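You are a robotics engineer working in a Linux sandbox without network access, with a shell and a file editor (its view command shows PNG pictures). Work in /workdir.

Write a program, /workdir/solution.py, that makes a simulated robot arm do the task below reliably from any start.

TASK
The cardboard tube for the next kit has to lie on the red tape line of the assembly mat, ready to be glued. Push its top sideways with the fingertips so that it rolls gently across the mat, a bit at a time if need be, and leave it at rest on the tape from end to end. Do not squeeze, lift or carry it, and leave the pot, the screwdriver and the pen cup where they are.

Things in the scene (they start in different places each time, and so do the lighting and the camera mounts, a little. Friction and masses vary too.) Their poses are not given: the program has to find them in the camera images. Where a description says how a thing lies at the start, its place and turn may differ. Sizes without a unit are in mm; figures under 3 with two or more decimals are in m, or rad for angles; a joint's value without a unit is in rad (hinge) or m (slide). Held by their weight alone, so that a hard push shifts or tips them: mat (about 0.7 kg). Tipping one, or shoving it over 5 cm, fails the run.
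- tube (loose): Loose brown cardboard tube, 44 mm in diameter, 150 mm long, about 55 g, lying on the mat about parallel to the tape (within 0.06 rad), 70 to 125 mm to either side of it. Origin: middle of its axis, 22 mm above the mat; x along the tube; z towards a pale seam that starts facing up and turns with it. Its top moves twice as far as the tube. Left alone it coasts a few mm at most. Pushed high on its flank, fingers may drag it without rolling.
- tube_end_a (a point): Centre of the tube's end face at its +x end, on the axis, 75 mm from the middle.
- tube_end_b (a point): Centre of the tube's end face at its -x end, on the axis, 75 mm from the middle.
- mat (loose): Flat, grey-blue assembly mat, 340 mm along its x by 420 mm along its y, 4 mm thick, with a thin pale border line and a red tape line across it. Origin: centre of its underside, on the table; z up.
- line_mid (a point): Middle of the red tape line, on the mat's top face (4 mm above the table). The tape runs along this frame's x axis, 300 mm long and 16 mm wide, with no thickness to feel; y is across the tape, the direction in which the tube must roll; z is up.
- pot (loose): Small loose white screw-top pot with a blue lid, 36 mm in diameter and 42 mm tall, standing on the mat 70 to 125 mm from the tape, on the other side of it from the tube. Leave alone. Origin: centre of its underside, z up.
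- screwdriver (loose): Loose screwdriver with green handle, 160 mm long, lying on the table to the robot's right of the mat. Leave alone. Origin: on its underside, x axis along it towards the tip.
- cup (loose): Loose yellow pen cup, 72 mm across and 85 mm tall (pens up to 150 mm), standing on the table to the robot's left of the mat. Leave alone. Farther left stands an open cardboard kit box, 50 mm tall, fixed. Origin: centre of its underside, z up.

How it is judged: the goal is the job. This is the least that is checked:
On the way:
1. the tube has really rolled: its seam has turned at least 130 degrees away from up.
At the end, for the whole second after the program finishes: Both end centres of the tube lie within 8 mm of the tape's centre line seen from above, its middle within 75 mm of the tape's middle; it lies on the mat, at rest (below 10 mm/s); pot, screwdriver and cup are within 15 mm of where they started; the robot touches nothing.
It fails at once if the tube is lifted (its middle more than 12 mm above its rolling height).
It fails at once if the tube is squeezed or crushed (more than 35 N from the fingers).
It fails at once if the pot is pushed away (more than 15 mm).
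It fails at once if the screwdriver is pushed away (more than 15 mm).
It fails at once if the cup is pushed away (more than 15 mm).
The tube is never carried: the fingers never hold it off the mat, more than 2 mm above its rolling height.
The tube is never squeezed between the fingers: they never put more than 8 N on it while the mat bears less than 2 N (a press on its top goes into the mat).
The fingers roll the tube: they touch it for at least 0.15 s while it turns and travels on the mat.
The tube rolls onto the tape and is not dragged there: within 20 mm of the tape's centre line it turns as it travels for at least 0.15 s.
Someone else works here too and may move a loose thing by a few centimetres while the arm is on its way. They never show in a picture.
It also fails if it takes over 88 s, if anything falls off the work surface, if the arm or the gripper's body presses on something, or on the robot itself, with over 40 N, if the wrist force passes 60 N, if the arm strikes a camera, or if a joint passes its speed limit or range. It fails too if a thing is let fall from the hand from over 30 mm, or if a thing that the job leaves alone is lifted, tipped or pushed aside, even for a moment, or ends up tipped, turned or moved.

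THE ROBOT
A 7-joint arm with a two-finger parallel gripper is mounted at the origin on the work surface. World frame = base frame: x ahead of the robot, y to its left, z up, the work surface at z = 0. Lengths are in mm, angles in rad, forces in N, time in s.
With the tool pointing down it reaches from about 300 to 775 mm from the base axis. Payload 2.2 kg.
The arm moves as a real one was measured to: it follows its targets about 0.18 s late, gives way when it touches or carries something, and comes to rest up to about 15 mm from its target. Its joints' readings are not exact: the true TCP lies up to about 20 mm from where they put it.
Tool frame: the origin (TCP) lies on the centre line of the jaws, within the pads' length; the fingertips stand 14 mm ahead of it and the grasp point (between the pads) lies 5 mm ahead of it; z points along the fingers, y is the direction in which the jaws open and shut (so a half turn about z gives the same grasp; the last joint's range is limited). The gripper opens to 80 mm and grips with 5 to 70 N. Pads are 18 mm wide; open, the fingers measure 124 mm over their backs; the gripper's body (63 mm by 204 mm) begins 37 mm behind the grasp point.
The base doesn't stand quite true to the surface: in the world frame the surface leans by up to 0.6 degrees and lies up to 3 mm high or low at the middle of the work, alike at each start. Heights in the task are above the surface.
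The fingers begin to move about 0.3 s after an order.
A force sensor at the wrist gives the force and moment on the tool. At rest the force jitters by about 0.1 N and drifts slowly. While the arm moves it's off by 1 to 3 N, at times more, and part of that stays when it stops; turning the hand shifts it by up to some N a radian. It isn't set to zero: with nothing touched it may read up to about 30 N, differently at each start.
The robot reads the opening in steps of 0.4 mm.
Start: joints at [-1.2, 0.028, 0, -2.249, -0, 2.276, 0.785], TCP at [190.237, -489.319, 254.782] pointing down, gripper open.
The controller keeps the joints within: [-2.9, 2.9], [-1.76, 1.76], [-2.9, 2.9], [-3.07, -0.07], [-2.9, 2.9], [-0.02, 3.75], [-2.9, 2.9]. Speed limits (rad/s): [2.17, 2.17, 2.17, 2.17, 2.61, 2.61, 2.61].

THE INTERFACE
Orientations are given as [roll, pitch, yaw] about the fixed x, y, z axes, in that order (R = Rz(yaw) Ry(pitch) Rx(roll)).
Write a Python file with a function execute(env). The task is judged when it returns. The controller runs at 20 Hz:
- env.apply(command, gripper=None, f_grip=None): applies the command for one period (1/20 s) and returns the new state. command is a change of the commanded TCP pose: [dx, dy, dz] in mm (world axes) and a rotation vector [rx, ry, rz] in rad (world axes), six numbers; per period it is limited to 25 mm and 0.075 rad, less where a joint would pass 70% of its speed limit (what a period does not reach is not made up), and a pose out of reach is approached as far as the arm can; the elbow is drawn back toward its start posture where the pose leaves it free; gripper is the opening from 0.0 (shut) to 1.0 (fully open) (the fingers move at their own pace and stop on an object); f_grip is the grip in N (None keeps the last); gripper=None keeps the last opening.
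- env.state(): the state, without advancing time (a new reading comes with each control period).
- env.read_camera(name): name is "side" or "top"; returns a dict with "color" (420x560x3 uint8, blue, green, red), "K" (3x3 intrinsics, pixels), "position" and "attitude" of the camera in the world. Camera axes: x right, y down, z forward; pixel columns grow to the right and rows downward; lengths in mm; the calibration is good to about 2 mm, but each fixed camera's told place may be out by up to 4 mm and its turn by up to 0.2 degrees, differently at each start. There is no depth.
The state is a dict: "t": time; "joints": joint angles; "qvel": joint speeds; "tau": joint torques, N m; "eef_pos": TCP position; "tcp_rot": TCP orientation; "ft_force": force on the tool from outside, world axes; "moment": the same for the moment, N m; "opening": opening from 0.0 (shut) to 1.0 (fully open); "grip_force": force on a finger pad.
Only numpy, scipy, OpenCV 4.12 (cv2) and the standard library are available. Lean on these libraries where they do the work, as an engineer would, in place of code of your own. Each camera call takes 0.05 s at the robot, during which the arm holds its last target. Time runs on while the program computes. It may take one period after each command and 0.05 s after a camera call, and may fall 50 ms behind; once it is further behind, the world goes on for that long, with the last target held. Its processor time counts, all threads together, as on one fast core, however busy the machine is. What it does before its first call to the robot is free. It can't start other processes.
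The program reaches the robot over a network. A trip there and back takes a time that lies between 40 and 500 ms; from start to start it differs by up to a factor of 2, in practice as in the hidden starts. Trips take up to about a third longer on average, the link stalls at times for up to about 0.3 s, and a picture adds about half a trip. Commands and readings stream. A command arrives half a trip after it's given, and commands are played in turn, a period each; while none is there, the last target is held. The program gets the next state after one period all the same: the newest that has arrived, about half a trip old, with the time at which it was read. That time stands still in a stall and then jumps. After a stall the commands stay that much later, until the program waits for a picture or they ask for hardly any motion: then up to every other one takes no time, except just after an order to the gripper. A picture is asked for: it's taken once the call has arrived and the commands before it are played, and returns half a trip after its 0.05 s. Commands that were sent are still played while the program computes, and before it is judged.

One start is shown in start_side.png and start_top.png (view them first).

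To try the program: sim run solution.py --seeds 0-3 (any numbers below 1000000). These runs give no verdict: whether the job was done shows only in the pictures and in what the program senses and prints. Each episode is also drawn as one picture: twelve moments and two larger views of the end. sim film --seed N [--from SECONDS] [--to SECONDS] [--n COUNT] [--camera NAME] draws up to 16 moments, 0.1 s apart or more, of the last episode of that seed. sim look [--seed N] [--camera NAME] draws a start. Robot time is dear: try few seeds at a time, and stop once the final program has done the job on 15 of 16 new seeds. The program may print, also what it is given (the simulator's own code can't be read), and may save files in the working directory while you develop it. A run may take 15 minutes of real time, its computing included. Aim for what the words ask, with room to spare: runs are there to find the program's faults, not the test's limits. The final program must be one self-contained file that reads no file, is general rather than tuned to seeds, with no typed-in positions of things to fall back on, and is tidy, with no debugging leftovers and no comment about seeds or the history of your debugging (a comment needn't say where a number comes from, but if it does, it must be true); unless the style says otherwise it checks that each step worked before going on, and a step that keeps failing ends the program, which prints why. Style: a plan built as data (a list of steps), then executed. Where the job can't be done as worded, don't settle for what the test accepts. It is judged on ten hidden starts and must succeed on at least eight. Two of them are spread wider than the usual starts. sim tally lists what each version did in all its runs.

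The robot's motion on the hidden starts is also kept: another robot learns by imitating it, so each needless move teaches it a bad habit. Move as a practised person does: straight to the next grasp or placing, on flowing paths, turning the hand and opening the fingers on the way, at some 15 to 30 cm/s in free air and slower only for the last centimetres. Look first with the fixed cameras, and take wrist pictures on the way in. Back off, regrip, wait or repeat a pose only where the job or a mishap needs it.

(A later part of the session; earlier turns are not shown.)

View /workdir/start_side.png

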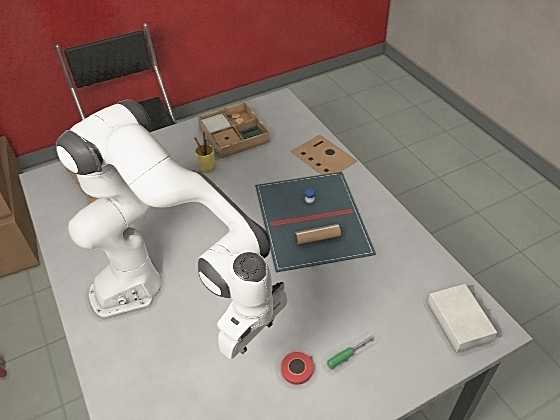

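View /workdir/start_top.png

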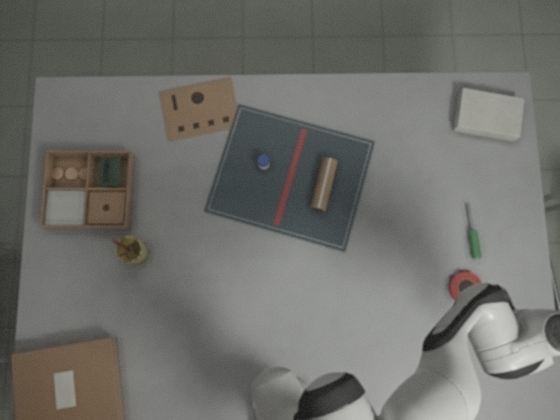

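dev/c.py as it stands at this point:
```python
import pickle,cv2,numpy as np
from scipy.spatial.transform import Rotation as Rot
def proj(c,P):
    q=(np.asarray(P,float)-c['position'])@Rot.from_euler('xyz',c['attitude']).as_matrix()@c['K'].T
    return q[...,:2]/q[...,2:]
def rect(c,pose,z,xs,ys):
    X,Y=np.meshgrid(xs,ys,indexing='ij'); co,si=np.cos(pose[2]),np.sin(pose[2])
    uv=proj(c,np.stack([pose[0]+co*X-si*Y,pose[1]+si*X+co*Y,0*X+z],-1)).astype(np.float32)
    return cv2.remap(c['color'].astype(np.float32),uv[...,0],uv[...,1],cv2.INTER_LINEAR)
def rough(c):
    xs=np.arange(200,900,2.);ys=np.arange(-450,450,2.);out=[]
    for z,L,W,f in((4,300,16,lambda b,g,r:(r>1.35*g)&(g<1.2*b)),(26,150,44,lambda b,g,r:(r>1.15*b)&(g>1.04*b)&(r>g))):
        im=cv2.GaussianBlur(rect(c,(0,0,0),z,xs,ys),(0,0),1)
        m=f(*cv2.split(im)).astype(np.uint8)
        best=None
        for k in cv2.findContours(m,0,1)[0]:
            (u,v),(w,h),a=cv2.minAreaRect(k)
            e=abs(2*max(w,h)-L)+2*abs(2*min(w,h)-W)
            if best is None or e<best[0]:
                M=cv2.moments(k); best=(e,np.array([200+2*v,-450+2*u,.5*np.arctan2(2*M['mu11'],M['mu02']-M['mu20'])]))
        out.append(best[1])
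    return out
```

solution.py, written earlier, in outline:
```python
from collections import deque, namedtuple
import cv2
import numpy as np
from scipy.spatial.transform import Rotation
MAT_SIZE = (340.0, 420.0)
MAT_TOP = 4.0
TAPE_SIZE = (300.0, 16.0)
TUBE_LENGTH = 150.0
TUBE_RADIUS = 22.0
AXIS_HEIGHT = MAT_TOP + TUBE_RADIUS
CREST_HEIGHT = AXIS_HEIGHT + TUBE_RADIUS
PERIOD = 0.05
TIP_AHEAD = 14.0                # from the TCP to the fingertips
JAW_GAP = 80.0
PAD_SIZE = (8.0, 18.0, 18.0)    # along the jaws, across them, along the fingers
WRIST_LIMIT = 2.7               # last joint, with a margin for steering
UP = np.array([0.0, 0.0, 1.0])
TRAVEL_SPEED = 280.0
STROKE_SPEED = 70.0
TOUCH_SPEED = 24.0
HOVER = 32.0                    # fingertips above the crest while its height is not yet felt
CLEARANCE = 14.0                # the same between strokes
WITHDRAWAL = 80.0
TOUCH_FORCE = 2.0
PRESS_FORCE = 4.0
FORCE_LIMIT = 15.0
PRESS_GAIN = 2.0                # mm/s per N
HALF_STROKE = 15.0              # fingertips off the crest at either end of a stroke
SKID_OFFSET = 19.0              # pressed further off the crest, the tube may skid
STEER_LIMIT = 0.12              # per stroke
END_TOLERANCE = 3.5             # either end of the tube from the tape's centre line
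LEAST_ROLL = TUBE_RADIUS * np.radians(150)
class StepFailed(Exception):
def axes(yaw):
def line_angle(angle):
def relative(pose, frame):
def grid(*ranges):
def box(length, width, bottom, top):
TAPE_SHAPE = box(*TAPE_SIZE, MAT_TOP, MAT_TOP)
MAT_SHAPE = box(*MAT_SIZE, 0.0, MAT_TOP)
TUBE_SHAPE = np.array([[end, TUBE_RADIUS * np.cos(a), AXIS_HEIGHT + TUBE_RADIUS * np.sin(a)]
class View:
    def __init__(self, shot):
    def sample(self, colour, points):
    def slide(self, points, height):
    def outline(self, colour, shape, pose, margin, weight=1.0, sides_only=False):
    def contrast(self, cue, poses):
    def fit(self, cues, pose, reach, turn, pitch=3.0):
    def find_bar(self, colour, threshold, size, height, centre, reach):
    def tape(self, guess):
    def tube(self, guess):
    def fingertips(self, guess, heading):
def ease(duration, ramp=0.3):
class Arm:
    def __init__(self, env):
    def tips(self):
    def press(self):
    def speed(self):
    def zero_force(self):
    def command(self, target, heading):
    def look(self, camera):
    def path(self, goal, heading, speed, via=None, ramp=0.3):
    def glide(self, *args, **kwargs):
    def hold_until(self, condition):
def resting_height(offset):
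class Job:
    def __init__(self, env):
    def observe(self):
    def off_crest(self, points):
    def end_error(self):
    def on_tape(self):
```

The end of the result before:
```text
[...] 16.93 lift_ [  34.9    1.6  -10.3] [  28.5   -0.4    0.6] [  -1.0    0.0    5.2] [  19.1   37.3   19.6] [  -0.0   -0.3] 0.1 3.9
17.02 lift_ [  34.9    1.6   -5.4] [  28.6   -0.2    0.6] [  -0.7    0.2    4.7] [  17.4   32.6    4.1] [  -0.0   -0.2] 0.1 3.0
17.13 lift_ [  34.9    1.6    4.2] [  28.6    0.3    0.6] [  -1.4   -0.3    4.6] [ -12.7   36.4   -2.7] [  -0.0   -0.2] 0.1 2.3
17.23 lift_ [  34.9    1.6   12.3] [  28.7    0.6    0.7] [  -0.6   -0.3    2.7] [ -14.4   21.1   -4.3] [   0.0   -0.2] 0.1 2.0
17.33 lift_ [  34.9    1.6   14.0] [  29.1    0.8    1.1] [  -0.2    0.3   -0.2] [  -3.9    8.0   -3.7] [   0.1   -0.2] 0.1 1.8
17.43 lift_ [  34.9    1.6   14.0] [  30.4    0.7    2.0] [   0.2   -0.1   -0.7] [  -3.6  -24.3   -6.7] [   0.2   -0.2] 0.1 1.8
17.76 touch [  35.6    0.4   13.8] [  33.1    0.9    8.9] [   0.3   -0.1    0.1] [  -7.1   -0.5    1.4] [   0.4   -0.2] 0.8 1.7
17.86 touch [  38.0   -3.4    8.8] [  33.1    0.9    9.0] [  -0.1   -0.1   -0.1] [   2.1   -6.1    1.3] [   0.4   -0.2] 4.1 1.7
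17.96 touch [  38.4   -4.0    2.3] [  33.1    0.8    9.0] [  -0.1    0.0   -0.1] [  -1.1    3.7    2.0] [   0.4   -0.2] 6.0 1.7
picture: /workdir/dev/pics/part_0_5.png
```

```bash
cd /workdir/dev; cat > a1.py <<'E'
import sys,pickle,glob;sys.path.insert(0,'..')
from solution import *
np.set_printoptions(precision=1,suppress=True,linewidth=200,formatter={'float':'{:6.1f}'.format})
for f in (sorted(glob.glob('r_*.pkl')) if len(sys.argv)<2 else [f'r_{k}.pkl' for k in sys.argv[1:]]):
    log,pics=pickle.load(open(f,'rb'));tp=pics[-1]['tape'];print(f)
    A=np.eye(3);A[:2,:2]=axes(tp[2]);err=log[-1]['err']
    o=[]
    for p in pics[1:9]:
        if p['name']=='side':
            v=View(p);g=p['s']['eef_pos']-14*UP+err
            o.append((A@(v.fingertips(g,line_angle(p['s']['tcp_rot'][2]+np.pi/2))-g))[:2])
    print(np.array(o).T)
    tags=[l['tag'] for l in log]
    F=np.array([A@l['ft_force'] for l in log]);M=np.array([A@l['moment'] for l in log])*1000
    T=np.array([(A@Rotation.from_euler('xyz',l['tcp_rot']).as_matrix())[0,2]*57.3 for l in log])
    H=np.array([75*line_angle(l['tcp_rot'][2]+np.pi/2-tp[2]) for l in log])
    X=np.array([A@l['eef_pos'] for l in log])
    st=[i for i in range(1,len(log)) if tags[i]=='sweep'!=tags[i-1]];td=[i for i in range(1,len(log)) if tags[i]=='touch_down'!=tags[i-1]]
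    for a in st[:8]:
        b=max(t for t in td if t<a);e=tags.index('lift_off',a)+4
        f_=F[a+4:e].mean(0)-F[b:a-6].mean(0);m=M[a+4:e].mean(0)-M[b:a-6].mean(0)
        d=relative(log[min(e+22,len(log)-1)]['tube'],tp)-relative(log[a]['tube'],tp)
        print('  F',f_,'M',m,'xc %.0f tilt %.1f hand turn %.1f'%((-m[1]-110*f_[0])/f_[2],T[a+4:e].mean(),H[e+2]-H[a]),'hand',X[e+2]-X[a],'tube',d*[1,1,75])
E
python3 a1.py
```

```text
r_507_-1.pkl
[[  -0.6    0.2   -0.8   -0.6   -2.3   -2.0   -1.6   -1.6]
 [   2.2   -0.1   -0.8   -0.9   -4.0   -0.5    0.1   -0.4]]
  F [  -1.3    0.4    7.4] M [  90.1  -22.1   -4.8] xc 22 tilt 1.0 hand turn 3.7 hand [  13.3  -47.9    1.2] tube [  15.4  -28.9    1.1]
  F [  -0.8    1.3    7.2] M [ 227.8   -8.5    6.9] xc 13 tilt 0.7 hand turn 0.2 hand [  12.0  -45.5   -1.1] tube [  14.4  -45.7   -2.7]
  F [  -0.8    1.1    6.2] M [ 193.1  -43.9   31.1] xc 22 tilt 0.6 hand turn 2.2 hand [   6.0  -26.4   -0.3] tube [   7.2  -18.2  -12.5]
  F [  -1.0   -0.1    4.4] M [ -40.1  -39.9   -0.7] xc 34 tilt 0.4 hand turn 4.6 hand [   2.6    5.8   -0.3] tube [   2.3    5.0   -0.7]
  F [  -1.2    0.7    6.9] M [  19.0   21.1   -4.6] xc 16 tilt 0.5 hand turn 5.1 hand [   2.0   -1.7   -0.2] tube [   6.5   -1.9   -0.2]
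  F [  -1.2    0.5    6.3] M [   1.4    2.8   -8.8] xc 21 tilt 0.5 hand turn 5.0 hand [   1.3    1.6   -0.3] tube [   3.9    1.5    0.7]
  F [  -0.6    0.2    5.6] M [  -0.2  -34.7   -3.1] xc 18 tilt 0.4 hand turn 5.1 hand [   1.7   -1.7   -0.2] tube [   3.7   -1.8    3.4]
  F [  -1.5    0.1    5.7] M [  -0.4    6.8   -3.5] xc 28 tilt 0.5 hand turn 5.2 hand [   1.5    1.7   -0.3] tube [   1.3    3.1   -0.1]
r_546_-67.pkl
[[   1.0    0.7   -0.1   -0.8   -0.5   -1.4   -2.2   -1.8]
 [  -0.1    0.1   -1.7   -1.9   -2.1   -3.0   -4.3   -3.3]]
  F [  -0.6    0.1    5.0] M [  39.0  -57.2    1.6] xc 25 tilt 0.2 hand turn 3.4 hand [   1.7   32.3   -2.5] tube [   3.2   16.0   -1.8]
  F [  -1.1   -0.5    5.3] M [-101.9  -28.0  -14.1] xc 28 tilt 0.2 hand turn 6.4 hand [   5.4   56.6    1.0] tube [   4.9   31.3    5.9]
  F [  -0.0   -1.0    4.1] M [-177.2  -17.3   -3.1] xc 5 tilt -0.1 hand turn 1.8 hand [   1.7   54.2   -2.1] tube [  -0.9   57.3    6.9]
  F [  -1.3    0.0    5.4] M [  47.0   37.8   13.4] xc 19 tilt -0.0 hand turn -4.2 hand [   2.6   -7.7   -0.0] tube [   6.2   -4.5   -2.3]
  F [  -1.1    0.1    5.0] M [  22.5   38.1    4.8] xc 15 tilt -0.0 hand turn -2.2 hand [   1.2    1.0   -0.1] tube [   3.3    0.0    0.3]
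  F [  -1.5   -0.2    4.6] M [  14.6   41.0   12.0] xc 28 tilt -0.1 hand turn -2.5 hand [   1.3    1.0    0.1] tube [  -0.1   -0.1    0.2]
  F [  -1.3   -0.2    4.6] M [  12.3   35.0    7.4] xc 24 tilt -0.1 hand turn -2.7 hand [   0.6    1.4   -0.2] tube [   3.3    0.1   -0.6]
  F [  -1.1   -0.3    4.5] M [   9.3   29.6    9.2] xc 21 tilt -0.1 hand turn -2.2 hand [   1.0    0.8   -0.0] tube [   0.0   -0.6    0.4]
r_594_-67.pkl
[[   2.6    0.7   -0.0    0.3   -1.2   -3.1   -9.3  -10.4]
 [   3.1    0.0   -0.2   -0.0   -0.7   -2.2  -10.7  -10.6]]
  F [  -0.5    0.1    2.9] M [  43.0   15.0    6.3] xc 15 tilt -0.4 hand turn 4.6 hand [   9.6   31.2   -3.7] tube [  10.8   16.5    5.2]
  F [  -1.5   -0.6    5.5] M [   0.5   40.8    4.2] xc 22 tilt -0.1 hand turn 3.8 hand [  14.2   54.4   -2.4] tube [  12.4   29.4    2.0]
  F [  -1.3    0.2    4.7] M [  -3.8   38.6    1.5] xc 23 tilt -0.2 hand turn 2.0 hand [  11.9   52.5   -1.6] tube [  11.8   30.6    0.7]
  F [  -1.3    0.1    3.9] M [  11.1   21.7    3.2] xc 30 tilt -0.2 hand turn 1.8 hand [   8.0   51.1   -3.6] tube [  10.0   27.2    1.2]
  F [  -1.2    0.4    4.0] M [  19.7   33.8    1.8] xc 24 tilt -0.2 hand turn 1.1 hand [   5.4   33.5   -1.5] tube [   2.5    4.5    7.7]
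  F [  -1.2   -0.6    4.6] M [ -22.7   20.8    1.2] xc 24 tilt -0.3 hand turn -5.3 hand [   5.0   23.6    0.3] tube [  10.7   14.7  -10.3]
r_653_23.pkl
[[   0.0   -0.2   -2.1    0.0   -1.3   -1.4   -3.3]
 [   2.9   -1.0   -2.1   -0.2   -3.5   -1.7  -10.0]]
  F [  -0.5   -0.2    3.7] M [  27.9  -91.6   10.4] xc 39 tilt 0.1 hand turn 3.2 hand [   2.4   34.5   -2.6] tube [   4.1   18.0   -1.5]
  F [   0.4   -0.2    3.6] M [ -60.7 -203.9   -8.2] xc 46 tilt 0.4 hand turn 6.6 hand [  -0.3   57.5   -0.6] tube [  -2.3   31.2    2.7]
  F [   0.3   -0.3    4.4] M [ -56.9 -234.1   -7.1] xc 44 tilt 0.5 hand turn 4.8 hand [  -3.5   56.7   -0.7] tube [  -2.9   28.8    1.6]
  F [   0.1   -0.3    4.8] M [ -69.4 -261.0  -11.1] xc 53 tilt 0.4 hand turn 2.8 hand [  -3.7   33.6    0.7] tube [  -2.5   16.2    2.9]
```

```bash
cd /workdir; cat solution.py > dev/e2.py; cat >> dev/e2.py <<'E'
np.set_printoptions(precision=1,suppress=True,linewidth=200,formatter={'float':'{:6.1f}'.format})
def execute(env):
    j=Job(env);a=j.arm;j.survey();j.approach();j.sight_fingertips()
    j.error+=[4,8,-10]
    a.glide(np.r_[j.tube[:2],48+12]-j.error+[5,0,0],j.along_tube(),100);a.hold_until(lambda:False)
    A=np.eye(3);A[:2,:2]=axes(j.tube[2])
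    W=lambda:np.mean([np.r_[A@s['ft_force'],A@s['moment']*1000] for s in a.states],0)
    w0=W();a.zero_force()
    while a.press<2: a.command(a.target-.6*UP,a.heading)
    j.calibrate();print('err',j.error,'off',j.off_crest(a.tips+j.error))
    tilt=0;n=0
    def step(dy=0,dh=0,dt=None):
        nonlocal tilt,n
        w=W()-w0;m=-w[4]-220*w[0]
        if dt is None: dt=np.clip(m/180,-1,1)*.025*PERIOD
        tilt+=dt
        d=A[1]*dy+UP*3*(a.press-4)*PERIOD
        a.target=a.target+d;a.heading+=dh
        a.states.append(env.apply(np.r_[d,UP*dh-A[1]*dt]));n+=1
        s=a.states[-1]
        if n%5==0: print('%.1f cmd %.2f meas %.2f'%(s['t'],tilt*57.3,(A@Rotation.from_euler('xyz',s['tcp_rot']).as_matrix())[0,2]*57.3),w,'xc %.0f'%(m/w[2]),A@(a.tips+j.error-np.r_[j.tube[:2],48]))
    for i in range(90): step(dt=np.radians(.05))
    for i in range(60): step()
    def rep():
        j.observe();print('TUBE',relative(j.tube,j.tape)*[1,1,75],'hand',75*line_angle(a.states[-1]['tcp_rot'][2]+np.pi/2-j.tape[2]))
    rep()
    for s_,dh in((7,0),(-7,.08),(7,-.08),(-7,-.08),(None,.08)):
        dy=0 if s_ is None else 2*(s_-j.off_crest(a.tips+j.error))
        for i in range(15): step(dy/15,dh/15)
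        for i in range(10): step()
        rep()
    j.lift_off()
E
sim run dev/e2.py --seeds 4-5
```

```bash
cd /workdir/dev; cat > show.py <<'E'
import sys,pickle;sys.path.insert(0,'..')
from solution import *
from c import proj
T=[]
for arg in sys.argv[1:]:
    k,ids=arg.split(':');log,pics=pickle.load(open(f'r_{k}.pkl','rb'))
    for i in map(int,ids.split(',')):
        c=pics[i];v=View(c);tp=v.tape(c['tape']);tb=v.tube(c['tube']);print(k,i,relative(tb,tp)*[1,1,75])
        u,w=proj(c,np.r_[tb[:2],40]).astype(int)
        im=cv2.resize(c['color'][w-30:w+30,u-45:u+45],None,fx=7,fy=7,interpolation=0)
        for sh,ps in((TUBE_SHAPE,tb),(TAPE_SHAPE,tp)):
            q=v.outline(0,sh,ps,0);e,z=q[1],q[3]
            uv=(proj(c,np.c_[e@axes(ps[2])+ps[:2],np.full(len(e),z)])-[u-45,w-30]+.5)*7
            for p in uv.astype(int): cv2.circle(im,tuple(map(int,p)),1,(0,255,0),-1)
        T.append(im)
while len(T)%3:T.append(T[0]*0)
cv2.imwrite('a.png',np.vstack([np.hstack(T[i:i+3]) for i in range(0,len(T),3)]))
E
python3 show.py 594_-67:1,2,5,6,7,8 653_23:5,6 546_-67:6
```

View /workdir/dev/a.png

```text
seed 4: ran (24.31 s, 0.57 s of it while the program computed)
  peaks (forces smoothed over 0.04 s; joint_speed as a share of its limit): {'wrist_N': 9.27, 'joint_speed': 0.38}
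  printed:
    err [  -9.3    8.2  -10.9] off 1.2942378499354261
    7.3 cmd 0.25 meas -0.20 [  -0.8   -0.2    3.4   -0.2   49.4    2.9] xc 34 [  -3.5    1.4   -0.1]
    7.5 cmd 0.50 meas 0.03 [  -0.8    0.1    3.5    9.1   38.3   -1.4] xc 37 [  -2.7    1.3   -0.2]
    7.8 cmd 0.75 meas 0.26 [  -1.1    0.1    3.2    0.1   46.5    1.2] xc 60 [  -1.9    1.3   -0.4]
    8.0 cmd 1.00 meas 0.55 [  -0.9    0.4    3.3    8.4   47.8   -2.6] xc 45 [  -1.0    1.3   -0.7]
    8.3 cmd 1.25 meas 0.82 [  -1.1    0.3    3.6   12.0   51.8   -2.2] xc 51 [  -0.1    1.3   -0.9]
    8.5 cmd 1.50 meas 1.08 [  -1.4    0.5    3.8   18.0   60.9    3.2] xc 62 [   0.8    1.3   -1.1]
    8.8 cmd 1.75 meas 1.32 [  -1.1   -0.1    3.7    1.5   61.2    1.2] xc 49 [   1.6    1.4   -1.3]
    9.0 cmd 2.00 meas 1.59 [  -1.0   -0.2    4.0   -5.8   67.1    2.7] xc 40 [   2.5    1.4   -1.5]
    9.3 cmd 2.25 meas 1.82 [  -1.2   -0.1    4.3    2.3   80.5    3.4] xc 43 [   3.2    1.4   -1.7]
    9.5 cmd 2.50 meas 2.02 [  -1.3   -0.0    4.2    4.7  121.2    2.2] xc 40 [   3.9    1.4   -1.7]
    9.8 cmd 2.75 meas 2.10 [  -1.1   -0.2    4.4   -0.2  278.4    2.3] xc -7 [   4.1    1.3   -1.7]
    10.0 cmd 3.00 meas 2.18 [  -1.1   -0.3    4.3   -4.5  429.8    0.6] xc -43 [   4.4    1.3   -1.7]
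    10.3 cmd 3.25 meas 2.33 [  -1.4    0.0    4.5   -1.1  556.4   -0.0] xc -57 [   4.8    1.3   -1.5]
    10.5 cmd 3.50 meas 2.56 [  -1.8   -0.2    5.3   -4.6  651.2    2.0] xc -47 [   5.4    1.4   -1.4]
    10.8 cmd 3.75 meas 2.81 [  -1.9   -0.1    5.9   -0.2  709.8    5.1] xc -48 [   6.1    1.4   -1.2]
    11.0 cmd 4.00 meas 3.05 [  -2.0    0.1    6.0    5.2  732.1    1.6] xc -50 [   6.7    1.4   -0.9]
    11.3 cmd 4.25 meas 3.28 [  -2.0    0.2    6.4    3.4  744.2   -1.2] xc -49 [   7.3    1.4   -0.7]
    11.5 cmd 4.50 meas 3.51 [  -2.1    0.2    6.1    8.9  740.7    4.2] xc -45 [   7.9    1.4   -0.4]
    11.8 cmd 4.14 meas 3.72 [  -1.7    0.2    5.4    8.6  680.8   -0.4] xc -59 [   8.3    1.4   -0.2]
    12.0 cmd 3.78 meas 3.72 [  -1.3    0.2    4.7   13.3  590.8   -7.6] xc -65 [   8.3    1.4   -0.2]
    12.3 cmd 3.43 meas 3.72 [  -1.3    0.3    4.5   17.1  581.3   -2.9] xc -68 [   8.3    1.4   -0.1]
    12.5 cmd 3.07 meas 3.72 [  -1.3    0.3    4.4   21.0  576.1   -8.1] xc -69 [   8.3    1.4   -0.1]
    12.8 cmd 2.71 meas 3.68 [  -0.5    0.4    4.0   17.6  382.9   -3.9] xc -70 [   8.2    1.4   -0.2]
    13.0 cmd 2.35 meas 3.58 [   0.7    0.2    3.4    5.3   88.9   -1.4] xc -73 [   7.8    1.4   -0.3]
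    13.3 cmd 1.99 meas 3.23 [   0.7    0.2    3.3    8.9   76.4   -2.4] xc -68 [   6.6    1.3   -0.6]
    13.5 cmd 1.64 meas 2.85 [   0.6    0.4    3.5   11.3   72.3   -3.3] xc -55 [   5.4    1.3   -1.0]
    13.8 cmd 1.28 meas 2.52 [   0.5    0.4    3.3   10.9   62.1   -3.7] xc -53 [   4.2    1.3   -1.4]
    14.0 cmd 0.92 meas 2.11 [   0.8    0.2    3.0    2.6   48.9   -3.8] xc -75 [   3.2    1.3   -1.7]
    14.3 cmd 0.70 meas 1.95 [   0.8    0.2    2.5    5.7 -154.4   -2.8] xc -11 [   2.9    1.2   -1.7]
    14.5 cmd 0.79 meas 1.73 [   0.7    0.1    2.4    9.2 -215.1   -0.3] xc 26 [   2.8    1.3   -1.5]
    TUBE [  28.3 -102.5   -3.1] hand -4.505998985453196
    15.1 cmd 0.92 meas 1.72 [   0.8    0.1    2.5    1.6 -244.4   -3.8] xc 27 [  -4.3    1.2   -1.5]
    15.3 cmd 1.01 meas 1.72 [   0.8   -0.1    2.2  -18.8 -205.8   -4.5] xc 14 [  -4.3    4.3   -1.5]
    15.6 cmd 1.08 meas 1.71 [   0.4   -0.1    2.1  -10.1 -142.7   -2.2] xc 29 [  -4.2    8.5   -1.6]
    15.8 cmd 1.27 meas 1.71 [   0.3   -0.3    2.7  -19.1 -196.9    0.8] xc 49 [  -4.2   11.9   -1.6]
    16.1 cmd 1.61 meas 1.71 [  -0.0   -0.2    3.7  -14.7 -148.9    3.3] xc 43 [  -4.2   12.6   -1.6]
    TUBE [  30.3  -93.7   -2.9] hand -2.165665803715572
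    16.6 cmd 1.96 meas 1.72 [  -0.1   -0.1    3.6    9.3 -149.1   13.3] xc 49 [  -4.8    7.4   -1.6]
    16.9 cmd 2.21 meas 1.78 [  -0.8    0.1    3.7   27.7   37.1   -1.4] xc 39 [  -4.7    2.7   -1.7]
    17.1 cmd 2.46 meas 2.06 [  -0.4    0.4    3.9   37.7   26.9  -11.1] xc 18 [  -4.0   -8.3   -1.7]
    17.4 cmd 2.45 meas 2.21 [  -0.1   -0.1    4.2   24.2  132.4  -31.8] xc -29 [  -3.9  -19.0   -1.7]
    17.6 cmd 2.09 meas 2.26 [   0.6   -0.1    3.7    6.6  118.2  -27.6] xc -66 [  -3.8  -21.2   -1.8]
    TUBE [  28.1 -111.4   -0.2] hand 1.5614439134171598
    18.1 cmd 1.73 meas 2.26 [   0.2    0.3    4.1   26.7  189.9  -36.9] xc -59 [  -3.2   -6.7   -1.8]
    18.4 cmd 1.37 meas 2.23 [  -0.6   -0.6    5.1  -55.1  431.0  -21.9] xc -59 [  -3.1   -3.1   -1.9]
    18.6 cmd 1.04 meas 2.19 [  -1.7   -0.8    7.8  -53.3  467.2   59.7] xc -13 [  -2.9    7.4   -1.9]
    18.9 cmd 0.74 meas 2.04 [  -0.3   -0.2    6.4  -42.0  234.9   51.1] xc -25 [  -3.0   17.2   -1.8]
    19.1 cmd 0.63 meas 1.91 [   0.4   -0.1    4.5   -2.3 -128.7   37.7] xc 11 [  -3.1   19.3   -1.7]
    TUBE [  29.3  -96.7   -2.7] hand -0.987296603031873
    19.6 cmd 0.84 meas 1.79 [   0.7    0.0    3.0    8.3 -287.2   10.8] xc 44 [  -3.6    5.8   -1.6]
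    19.8 cmd 1.13 meas 1.78 [   0.5   -0.2    3.2   30.2 -272.9   19.4] xc 53 [  -3.7   -0.8   -1.6]
    20.0 cmd 1.47 meas 1.79 [   0.7   -0.1    4.1   30.3 -288.3   14.2] xc 33 [  -3.8   -8.3   -1.5]
    20.3 cmd 1.60 meas 1.78 [   0.8    0.1    3.0   11.9 -214.2    5.6] xc 14 [  -4.2  -17.7   -1.5]
    20.6 cmd 1.61 meas 1.77 [   0.5    0.1    1.6    0.0 -118.8   -5.7] xc 3 [  -4.3  -19.4   -1.6]
    TUBE [  25.3 -111.1   -2.8] hand -6.607585357388546
    21.0 cmd 1.68 meas 1.76 [   0.6    0.3    2.3   17.3 -185.5   -6.2] xc 20 [  -0.4   -3.8   -1.7]
    21.3 cmd 1.84 meas 1.75 [   0.6    0.3    2.8   14.3 -221.5   -4.0] xc 36 [  -0.5   -3.8   -1.7]
    21.5 cmd 2.08 meas 1.79 [  -0.0    0.1    3.5  -15.6 -120.8  -20.1] xc 37 [  -0.3   -3.3   -1.8]
    21.8 cmd 2.42 meas 1.92 [  -1.0    0.1    4.3   -2.7   54.9  -24.9] xc 41 [   0.1   -2.9   -1.8]
    22.0 cmd 2.50 meas 2.01 [  -1.1   -0.0    4.7   20.4  269.3  -21.1] xc -4 [   0.4   -2.9   -1.7]
    TUBE [  29.1 -110.8   -1.9] hand -4.2291441650630475
seed 5: ran (25.14 s, 0.61 s of it while the program computed)
  peaks (forces smoothed over 0.04 s; joint_speed as a share of its limit): {'wrist_N': 8.08, 'joint_speed': 0.26}
  printed:
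    err [  -9.5    7.8   -7.5] off -5.474569605698686
    8.0 cmd 0.25 meas 0.27 [  -1.2    0.0    2.4  -17.8   66.9  -28.1] xc 78 [  -0.8   -5.3   -0.1]
    8.1 cmd 0.50 meas 0.39 [  -1.1    0.3    2.9   -6.8   66.0  -34.5] xc 59 [  -0.4   -5.2   -0.2]
    8.5 cmd 0.75 meas 0.71 [  -1.2    0.2    3.4  -22.6   68.9  -29.9] xc 57 [   0.5   -4.8   -0.5]
    8.7 cmd 1.00 meas 0.96 [  -1.1    0.4    3.7  -13.1   64.8  -28.3] xc 46 [   1.3   -4.4   -0.7]
    9.0 cmd 1.25 meas 1.23 [  -1.2    0.1    4.1  -34.4   85.3  -30.4] xc 45 [   2.1   -4.1   -0.9]
    9.2 cmd 1.50 meas 1.45 [  -1.4    0.2    4.3  -15.6  111.6  -31.9] xc 48 [   2.7   -3.8   -1.1]
    9.5 cmd 1.75 meas 1.68 [  -1.3    0.2    4.3  -16.7  116.7  -32.6] xc 40 [   3.4   -3.6   -1.2]
    9.7 cmd 2.00 meas 1.90 [  -1.3    0.0    4.1  -26.3  115.2  -32.9] xc 40 [   4.0   -3.3   -1.3]
    10.0 cmd 2.25 meas 2.08 [  -1.3    0.3    4.1   -7.8  175.2  -36.3] xc 25 [   4.5   -3.1   -1.3]
    10.2 cmd 2.50 meas 2.18 [  -1.2    0.2    4.1   -8.7  329.6  -27.1] xc -16 [   4.7   -2.8   -1.3]
    10.5 cmd 2.75 meas 2.32 [  -1.2    0.2    4.1   -7.4  450.2  -29.6] xc -44 [   5.1   -2.6   -1.2]
    10.7 cmd 3.00 meas 2.53 [  -1.5    0.4    4.2    3.5  505.2  -35.3] xc -43 [   5.8   -2.4   -1.0]
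    11.0 cmd 3.25 meas 2.78 [  -1.5    0.2    4.8  -21.6  544.0  -35.6] xc -44 [   6.6   -2.1   -0.8]
    11.2 cmd 3.50 meas 3.03 [  -1.4    0.2    4.7  -16.4  543.4  -37.3] xc -52 [   7.2   -1.9   -0.6]
    11.5 cmd 3.75 meas 3.27 [  -1.4    0.3    5.1  -19.0  594.0  -40.2] xc -54 [   7.7   -1.7   -0.4]
    11.7 cmd 4.00 meas 3.48 [  -1.6    0.3    5.9  -20.7  665.7  -45.2] xc -52 [   8.2   -1.6   -0.2]
    12.0 cmd 4.25 meas 3.73 [  -2.3   -0.0    6.4  -31.7  731.3  -53.7] xc -37 [   8.7   -1.3    0.1]
    12.2 cmd 4.50 meas 3.95 [  -1.9    0.1    6.3  -27.7  718.7  -44.8] xc -48 [   9.2   -1.1    0.3]
    12.5 cmd 4.14 meas 4.18 [  -2.0    0.1    6.1  -29.0  711.9  -49.8] xc -45 [   9.7   -1.0    0.5]
    12.7 cmd 3.78 meas 4.22 [  -2.0    0.0    5.9  -33.8  692.2  -48.6] xc -44 [   9.8   -0.9    0.6]
    13.0 cmd 3.43 meas 4.20 [  -2.1   -0.0    5.4  -56.6  677.9  -51.2] xc -40 [   9.9   -1.0    0.6]
    13.2 cmd 3.07 meas 4.18 [  -1.8   -0.0    4.4  -42.7  588.9  -50.5] xc -42 [   9.9   -1.0    0.7]
    13.5 cmd 2.72 meas 4.10 [  -1.0    0.0    3.5  -20.6  390.7  -49.4] xc -52 [   9.8   -1.2    0.6]
    13.7 cmd 2.43 meas 3.95 [  -0.0   -0.0    2.7  -12.3  128.3  -46.6] xc -45 [   9.4   -1.4    0.5]
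    14.0 cmd 2.13 meas 3.66 [   0.3    0.1    2.9   -3.5  101.2  -46.4] xc -60 [   8.5   -1.8    0.2]
    14.2 cmd 1.78 meas 3.45 [   0.2    0.2    3.7  -13.4  114.1  -44.7] xc -45 [   7.9   -2.1   -0.1]
    14.5 cmd 1.45 meas 3.16 [   0.5    0.3    3.5    5.2   91.2  -48.9] xc -59 [   7.0   -2.5   -0.4]
    14.7 cmd 1.09 meas 2.85 [   0.3    0.4    3.6   13.4  100.8  -51.5] xc -48 [   6.1   -2.9   -0.7]
    15.0 cmd 0.79 meas 2.46 [   0.2    0.0    3.6   -5.4  102.1  -41.1] xc -39 [   5.3   -3.4   -1.0]
    15.2 cmd 0.57 meas 2.13 [  -0.1    0.3    3.0    0.9   94.3  -44.8] xc -22 [   4.7   -3.7   -1.2]
    TUBE [ -12.3   90.9   -2.5] hand -4.297732941475818
    15.8 cmd 0.77 meas 1.93 [  -0.1    0.3    2.1    9.0 -114.0  -42.5] xc 64 [  -3.4   -5.5   -1.2]
    16.1 cmd 1.03 meas 1.92 [  -0.3    0.0    1.5  -22.5  -60.6  -41.2] xc 90 [  -4.2   -2.4   -1.0]
    16.3 cmd 1.14 meas 1.96 [   0.1   -0.2    0.6  -19.0  -35.7  -23.4] xc 32 [  -6.0    4.8   -1.0]
    16.6 cmd 1.14 meas 2.08 [  -0.0    0.1    1.9  -29.6    5.3  -30.0] xc 0 [  -6.1   13.1   -1.3]
    16.8 cmd 1.19 meas 2.11 [  -1.1    0.4    3.8  -11.5  206.5  -66.6] xc 10 [  -6.1   14.9   -1.3]
    TUBE [ -15.4  102.9   -1.9] hand -1.7420444173241734
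    17.3 cmd 1.26 meas 2.11 [  -1.4    0.1    4.4  -37.0  272.8  -50.4] xc 8 [  -2.7    3.3   -1.3]
    17.6 cmd 1.32 meas 2.11 [  -1.4    0.1    4.5  -33.0  282.7  -49.0] xc 8 [  -2.6    3.2   -1.3]
    17.8 cmd 1.41 meas 2.11 [  -1.6    0.5    4.7    6.9  308.2  -55.4] xc 8 [  -0.8   -1.6   -1.3]
    18.1 cmd 1.37 meas 2.11 [  -1.3    0.3    7.1   14.2  350.8  -65.7] xc -9 [   1.6   -8.6   -1.3]
    18.3 cmd 1.43 meas 2.11 [  -1.7    0.0    7.6   -4.7  257.0  -78.3] xc 15 [   2.1   -9.9   -1.2]
    TUBE [ -10.8   94.9    1.6] hand 1.04422376725124
    18.9 cmd 1.61 meas 2.11 [  -0.6    0.3    5.2    2.4   51.9  -87.5] xc 16 [  -2.9   -2.5   -1.2]
    19.1 cmd 1.76 meas 2.12 [  -0.5    0.2    4.6   -3.1   32.8  -79.0] xc 16 [  -3.0   -2.2   -1.2]
    19.4 cmd 1.87 meas 2.13 [   0.2    0.3    2.8  -15.9  -63.9  -35.1] xc 6 [  -4.4    2.0   -1.1]
    19.6 cmd 1.76 meas 2.12 [   0.3    0.0    1.7  -31.7    2.8  -15.4] xc -36 [  -7.1    9.5   -1.1]
    19.9 cmd 1.69 meas 2.11 [   0.0    0.6    1.0   -4.0   38.7  -23.6] xc -45 [  -7.6   10.8   -1.2]
    TUBE [ -15.1  102.6   -1.8] hand -1.5858089385918372
    20.4 cmd 1.65 meas 2.10 [  -0.2    0.2    2.3  -17.4   49.7   -7.9] xc -4 [  -2.6    3.0   -1.2]
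    20.6 cmd 1.62 meas 2.10 [  -0.9    0.4    3.5    4.9  207.0   -9.7] xc -4 [  -1.1   -1.1   -1.2]
    20.9 cmd 1.63 meas 2.13 [  -1.5   -0.2    5.3    5.0  318.4  -10.0] xc 4 [   0.7   -6.0   -1.2]
    21.1 cmd 1.57 meas 2.16 [  -1.3    0.2    6.5   27.1  330.8   -1.4] xc -5 [   2.5  -11.2   -1.1]
    21.4 cmd 1.42 meas 2.16 [  -0.7    0.2    5.6    8.2  254.0    6.2] xc -16 [   2.8  -12.2   -1.2]
    TUBE [  -8.4   93.0   -7.3] hand -7.376243300341967
    21.9 cmd 1.28 meas 2.17 [  -0.9    0.3    5.4   19.5  260.9   11.3] xc -11 [  -4.2   -2.9   -1.1]
    22.1 cmd 1.16 meas 2.17 [  -0.9    0.3    5.4   21.1  257.7   11.2] xc -12 [  -4.2   -2.9   -1.1]
    22.4 cmd 1.04 meas 2.15 [  -0.7    0.5    5.3   12.0  201.1  -40.4] xc -10 [  -4.2   -3.0   -1.2]
    22.6 cmd 1.01 meas 2.13 [  -0.6    0.1    4.8    9.1   99.3  -72.9] xc 6 [  -4.0   -3.4   -1.1]
    22.9 cmd 1.16 meas 2.12 [  -0.6    0.5    4.1   25.0   50.9  -73.0] xc 20 [  -4.0   -3.4   -1.1]
    TUBE [ -11.2   92.9   -4.6] hand -5.079661293864168
seed 4 drawn, picture: /workdir/pics/film_14_4.png
seed 5 drawn, picture: /workdir/pics/film_14_5.png
2 run
```

```text
594_-67 1 [  15.0200445  -119.77866331   -3.44681008]
594_-67 2 [  18.41636242 -119.28960429   -6.81481008]
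594_-67 5 [ 52.9773291  -42.44592656   1.36918992]
594_-67 6 [ 63.49709842 -16.72773302   2.09718992]
594_-67 7 [ 65.96359341 -11.14049299  10.14518992]
594_-67 8 [72.4111858  -3.01776253  0.46518992]
653_23 5 [ -9.15760199 -18.09781409  -0.82186149]
653_23 6 [-11.49153156  -2.5077121    0.75413851]
546_-67 6 [35.28698136 -0.8499765   5.62574357]
```

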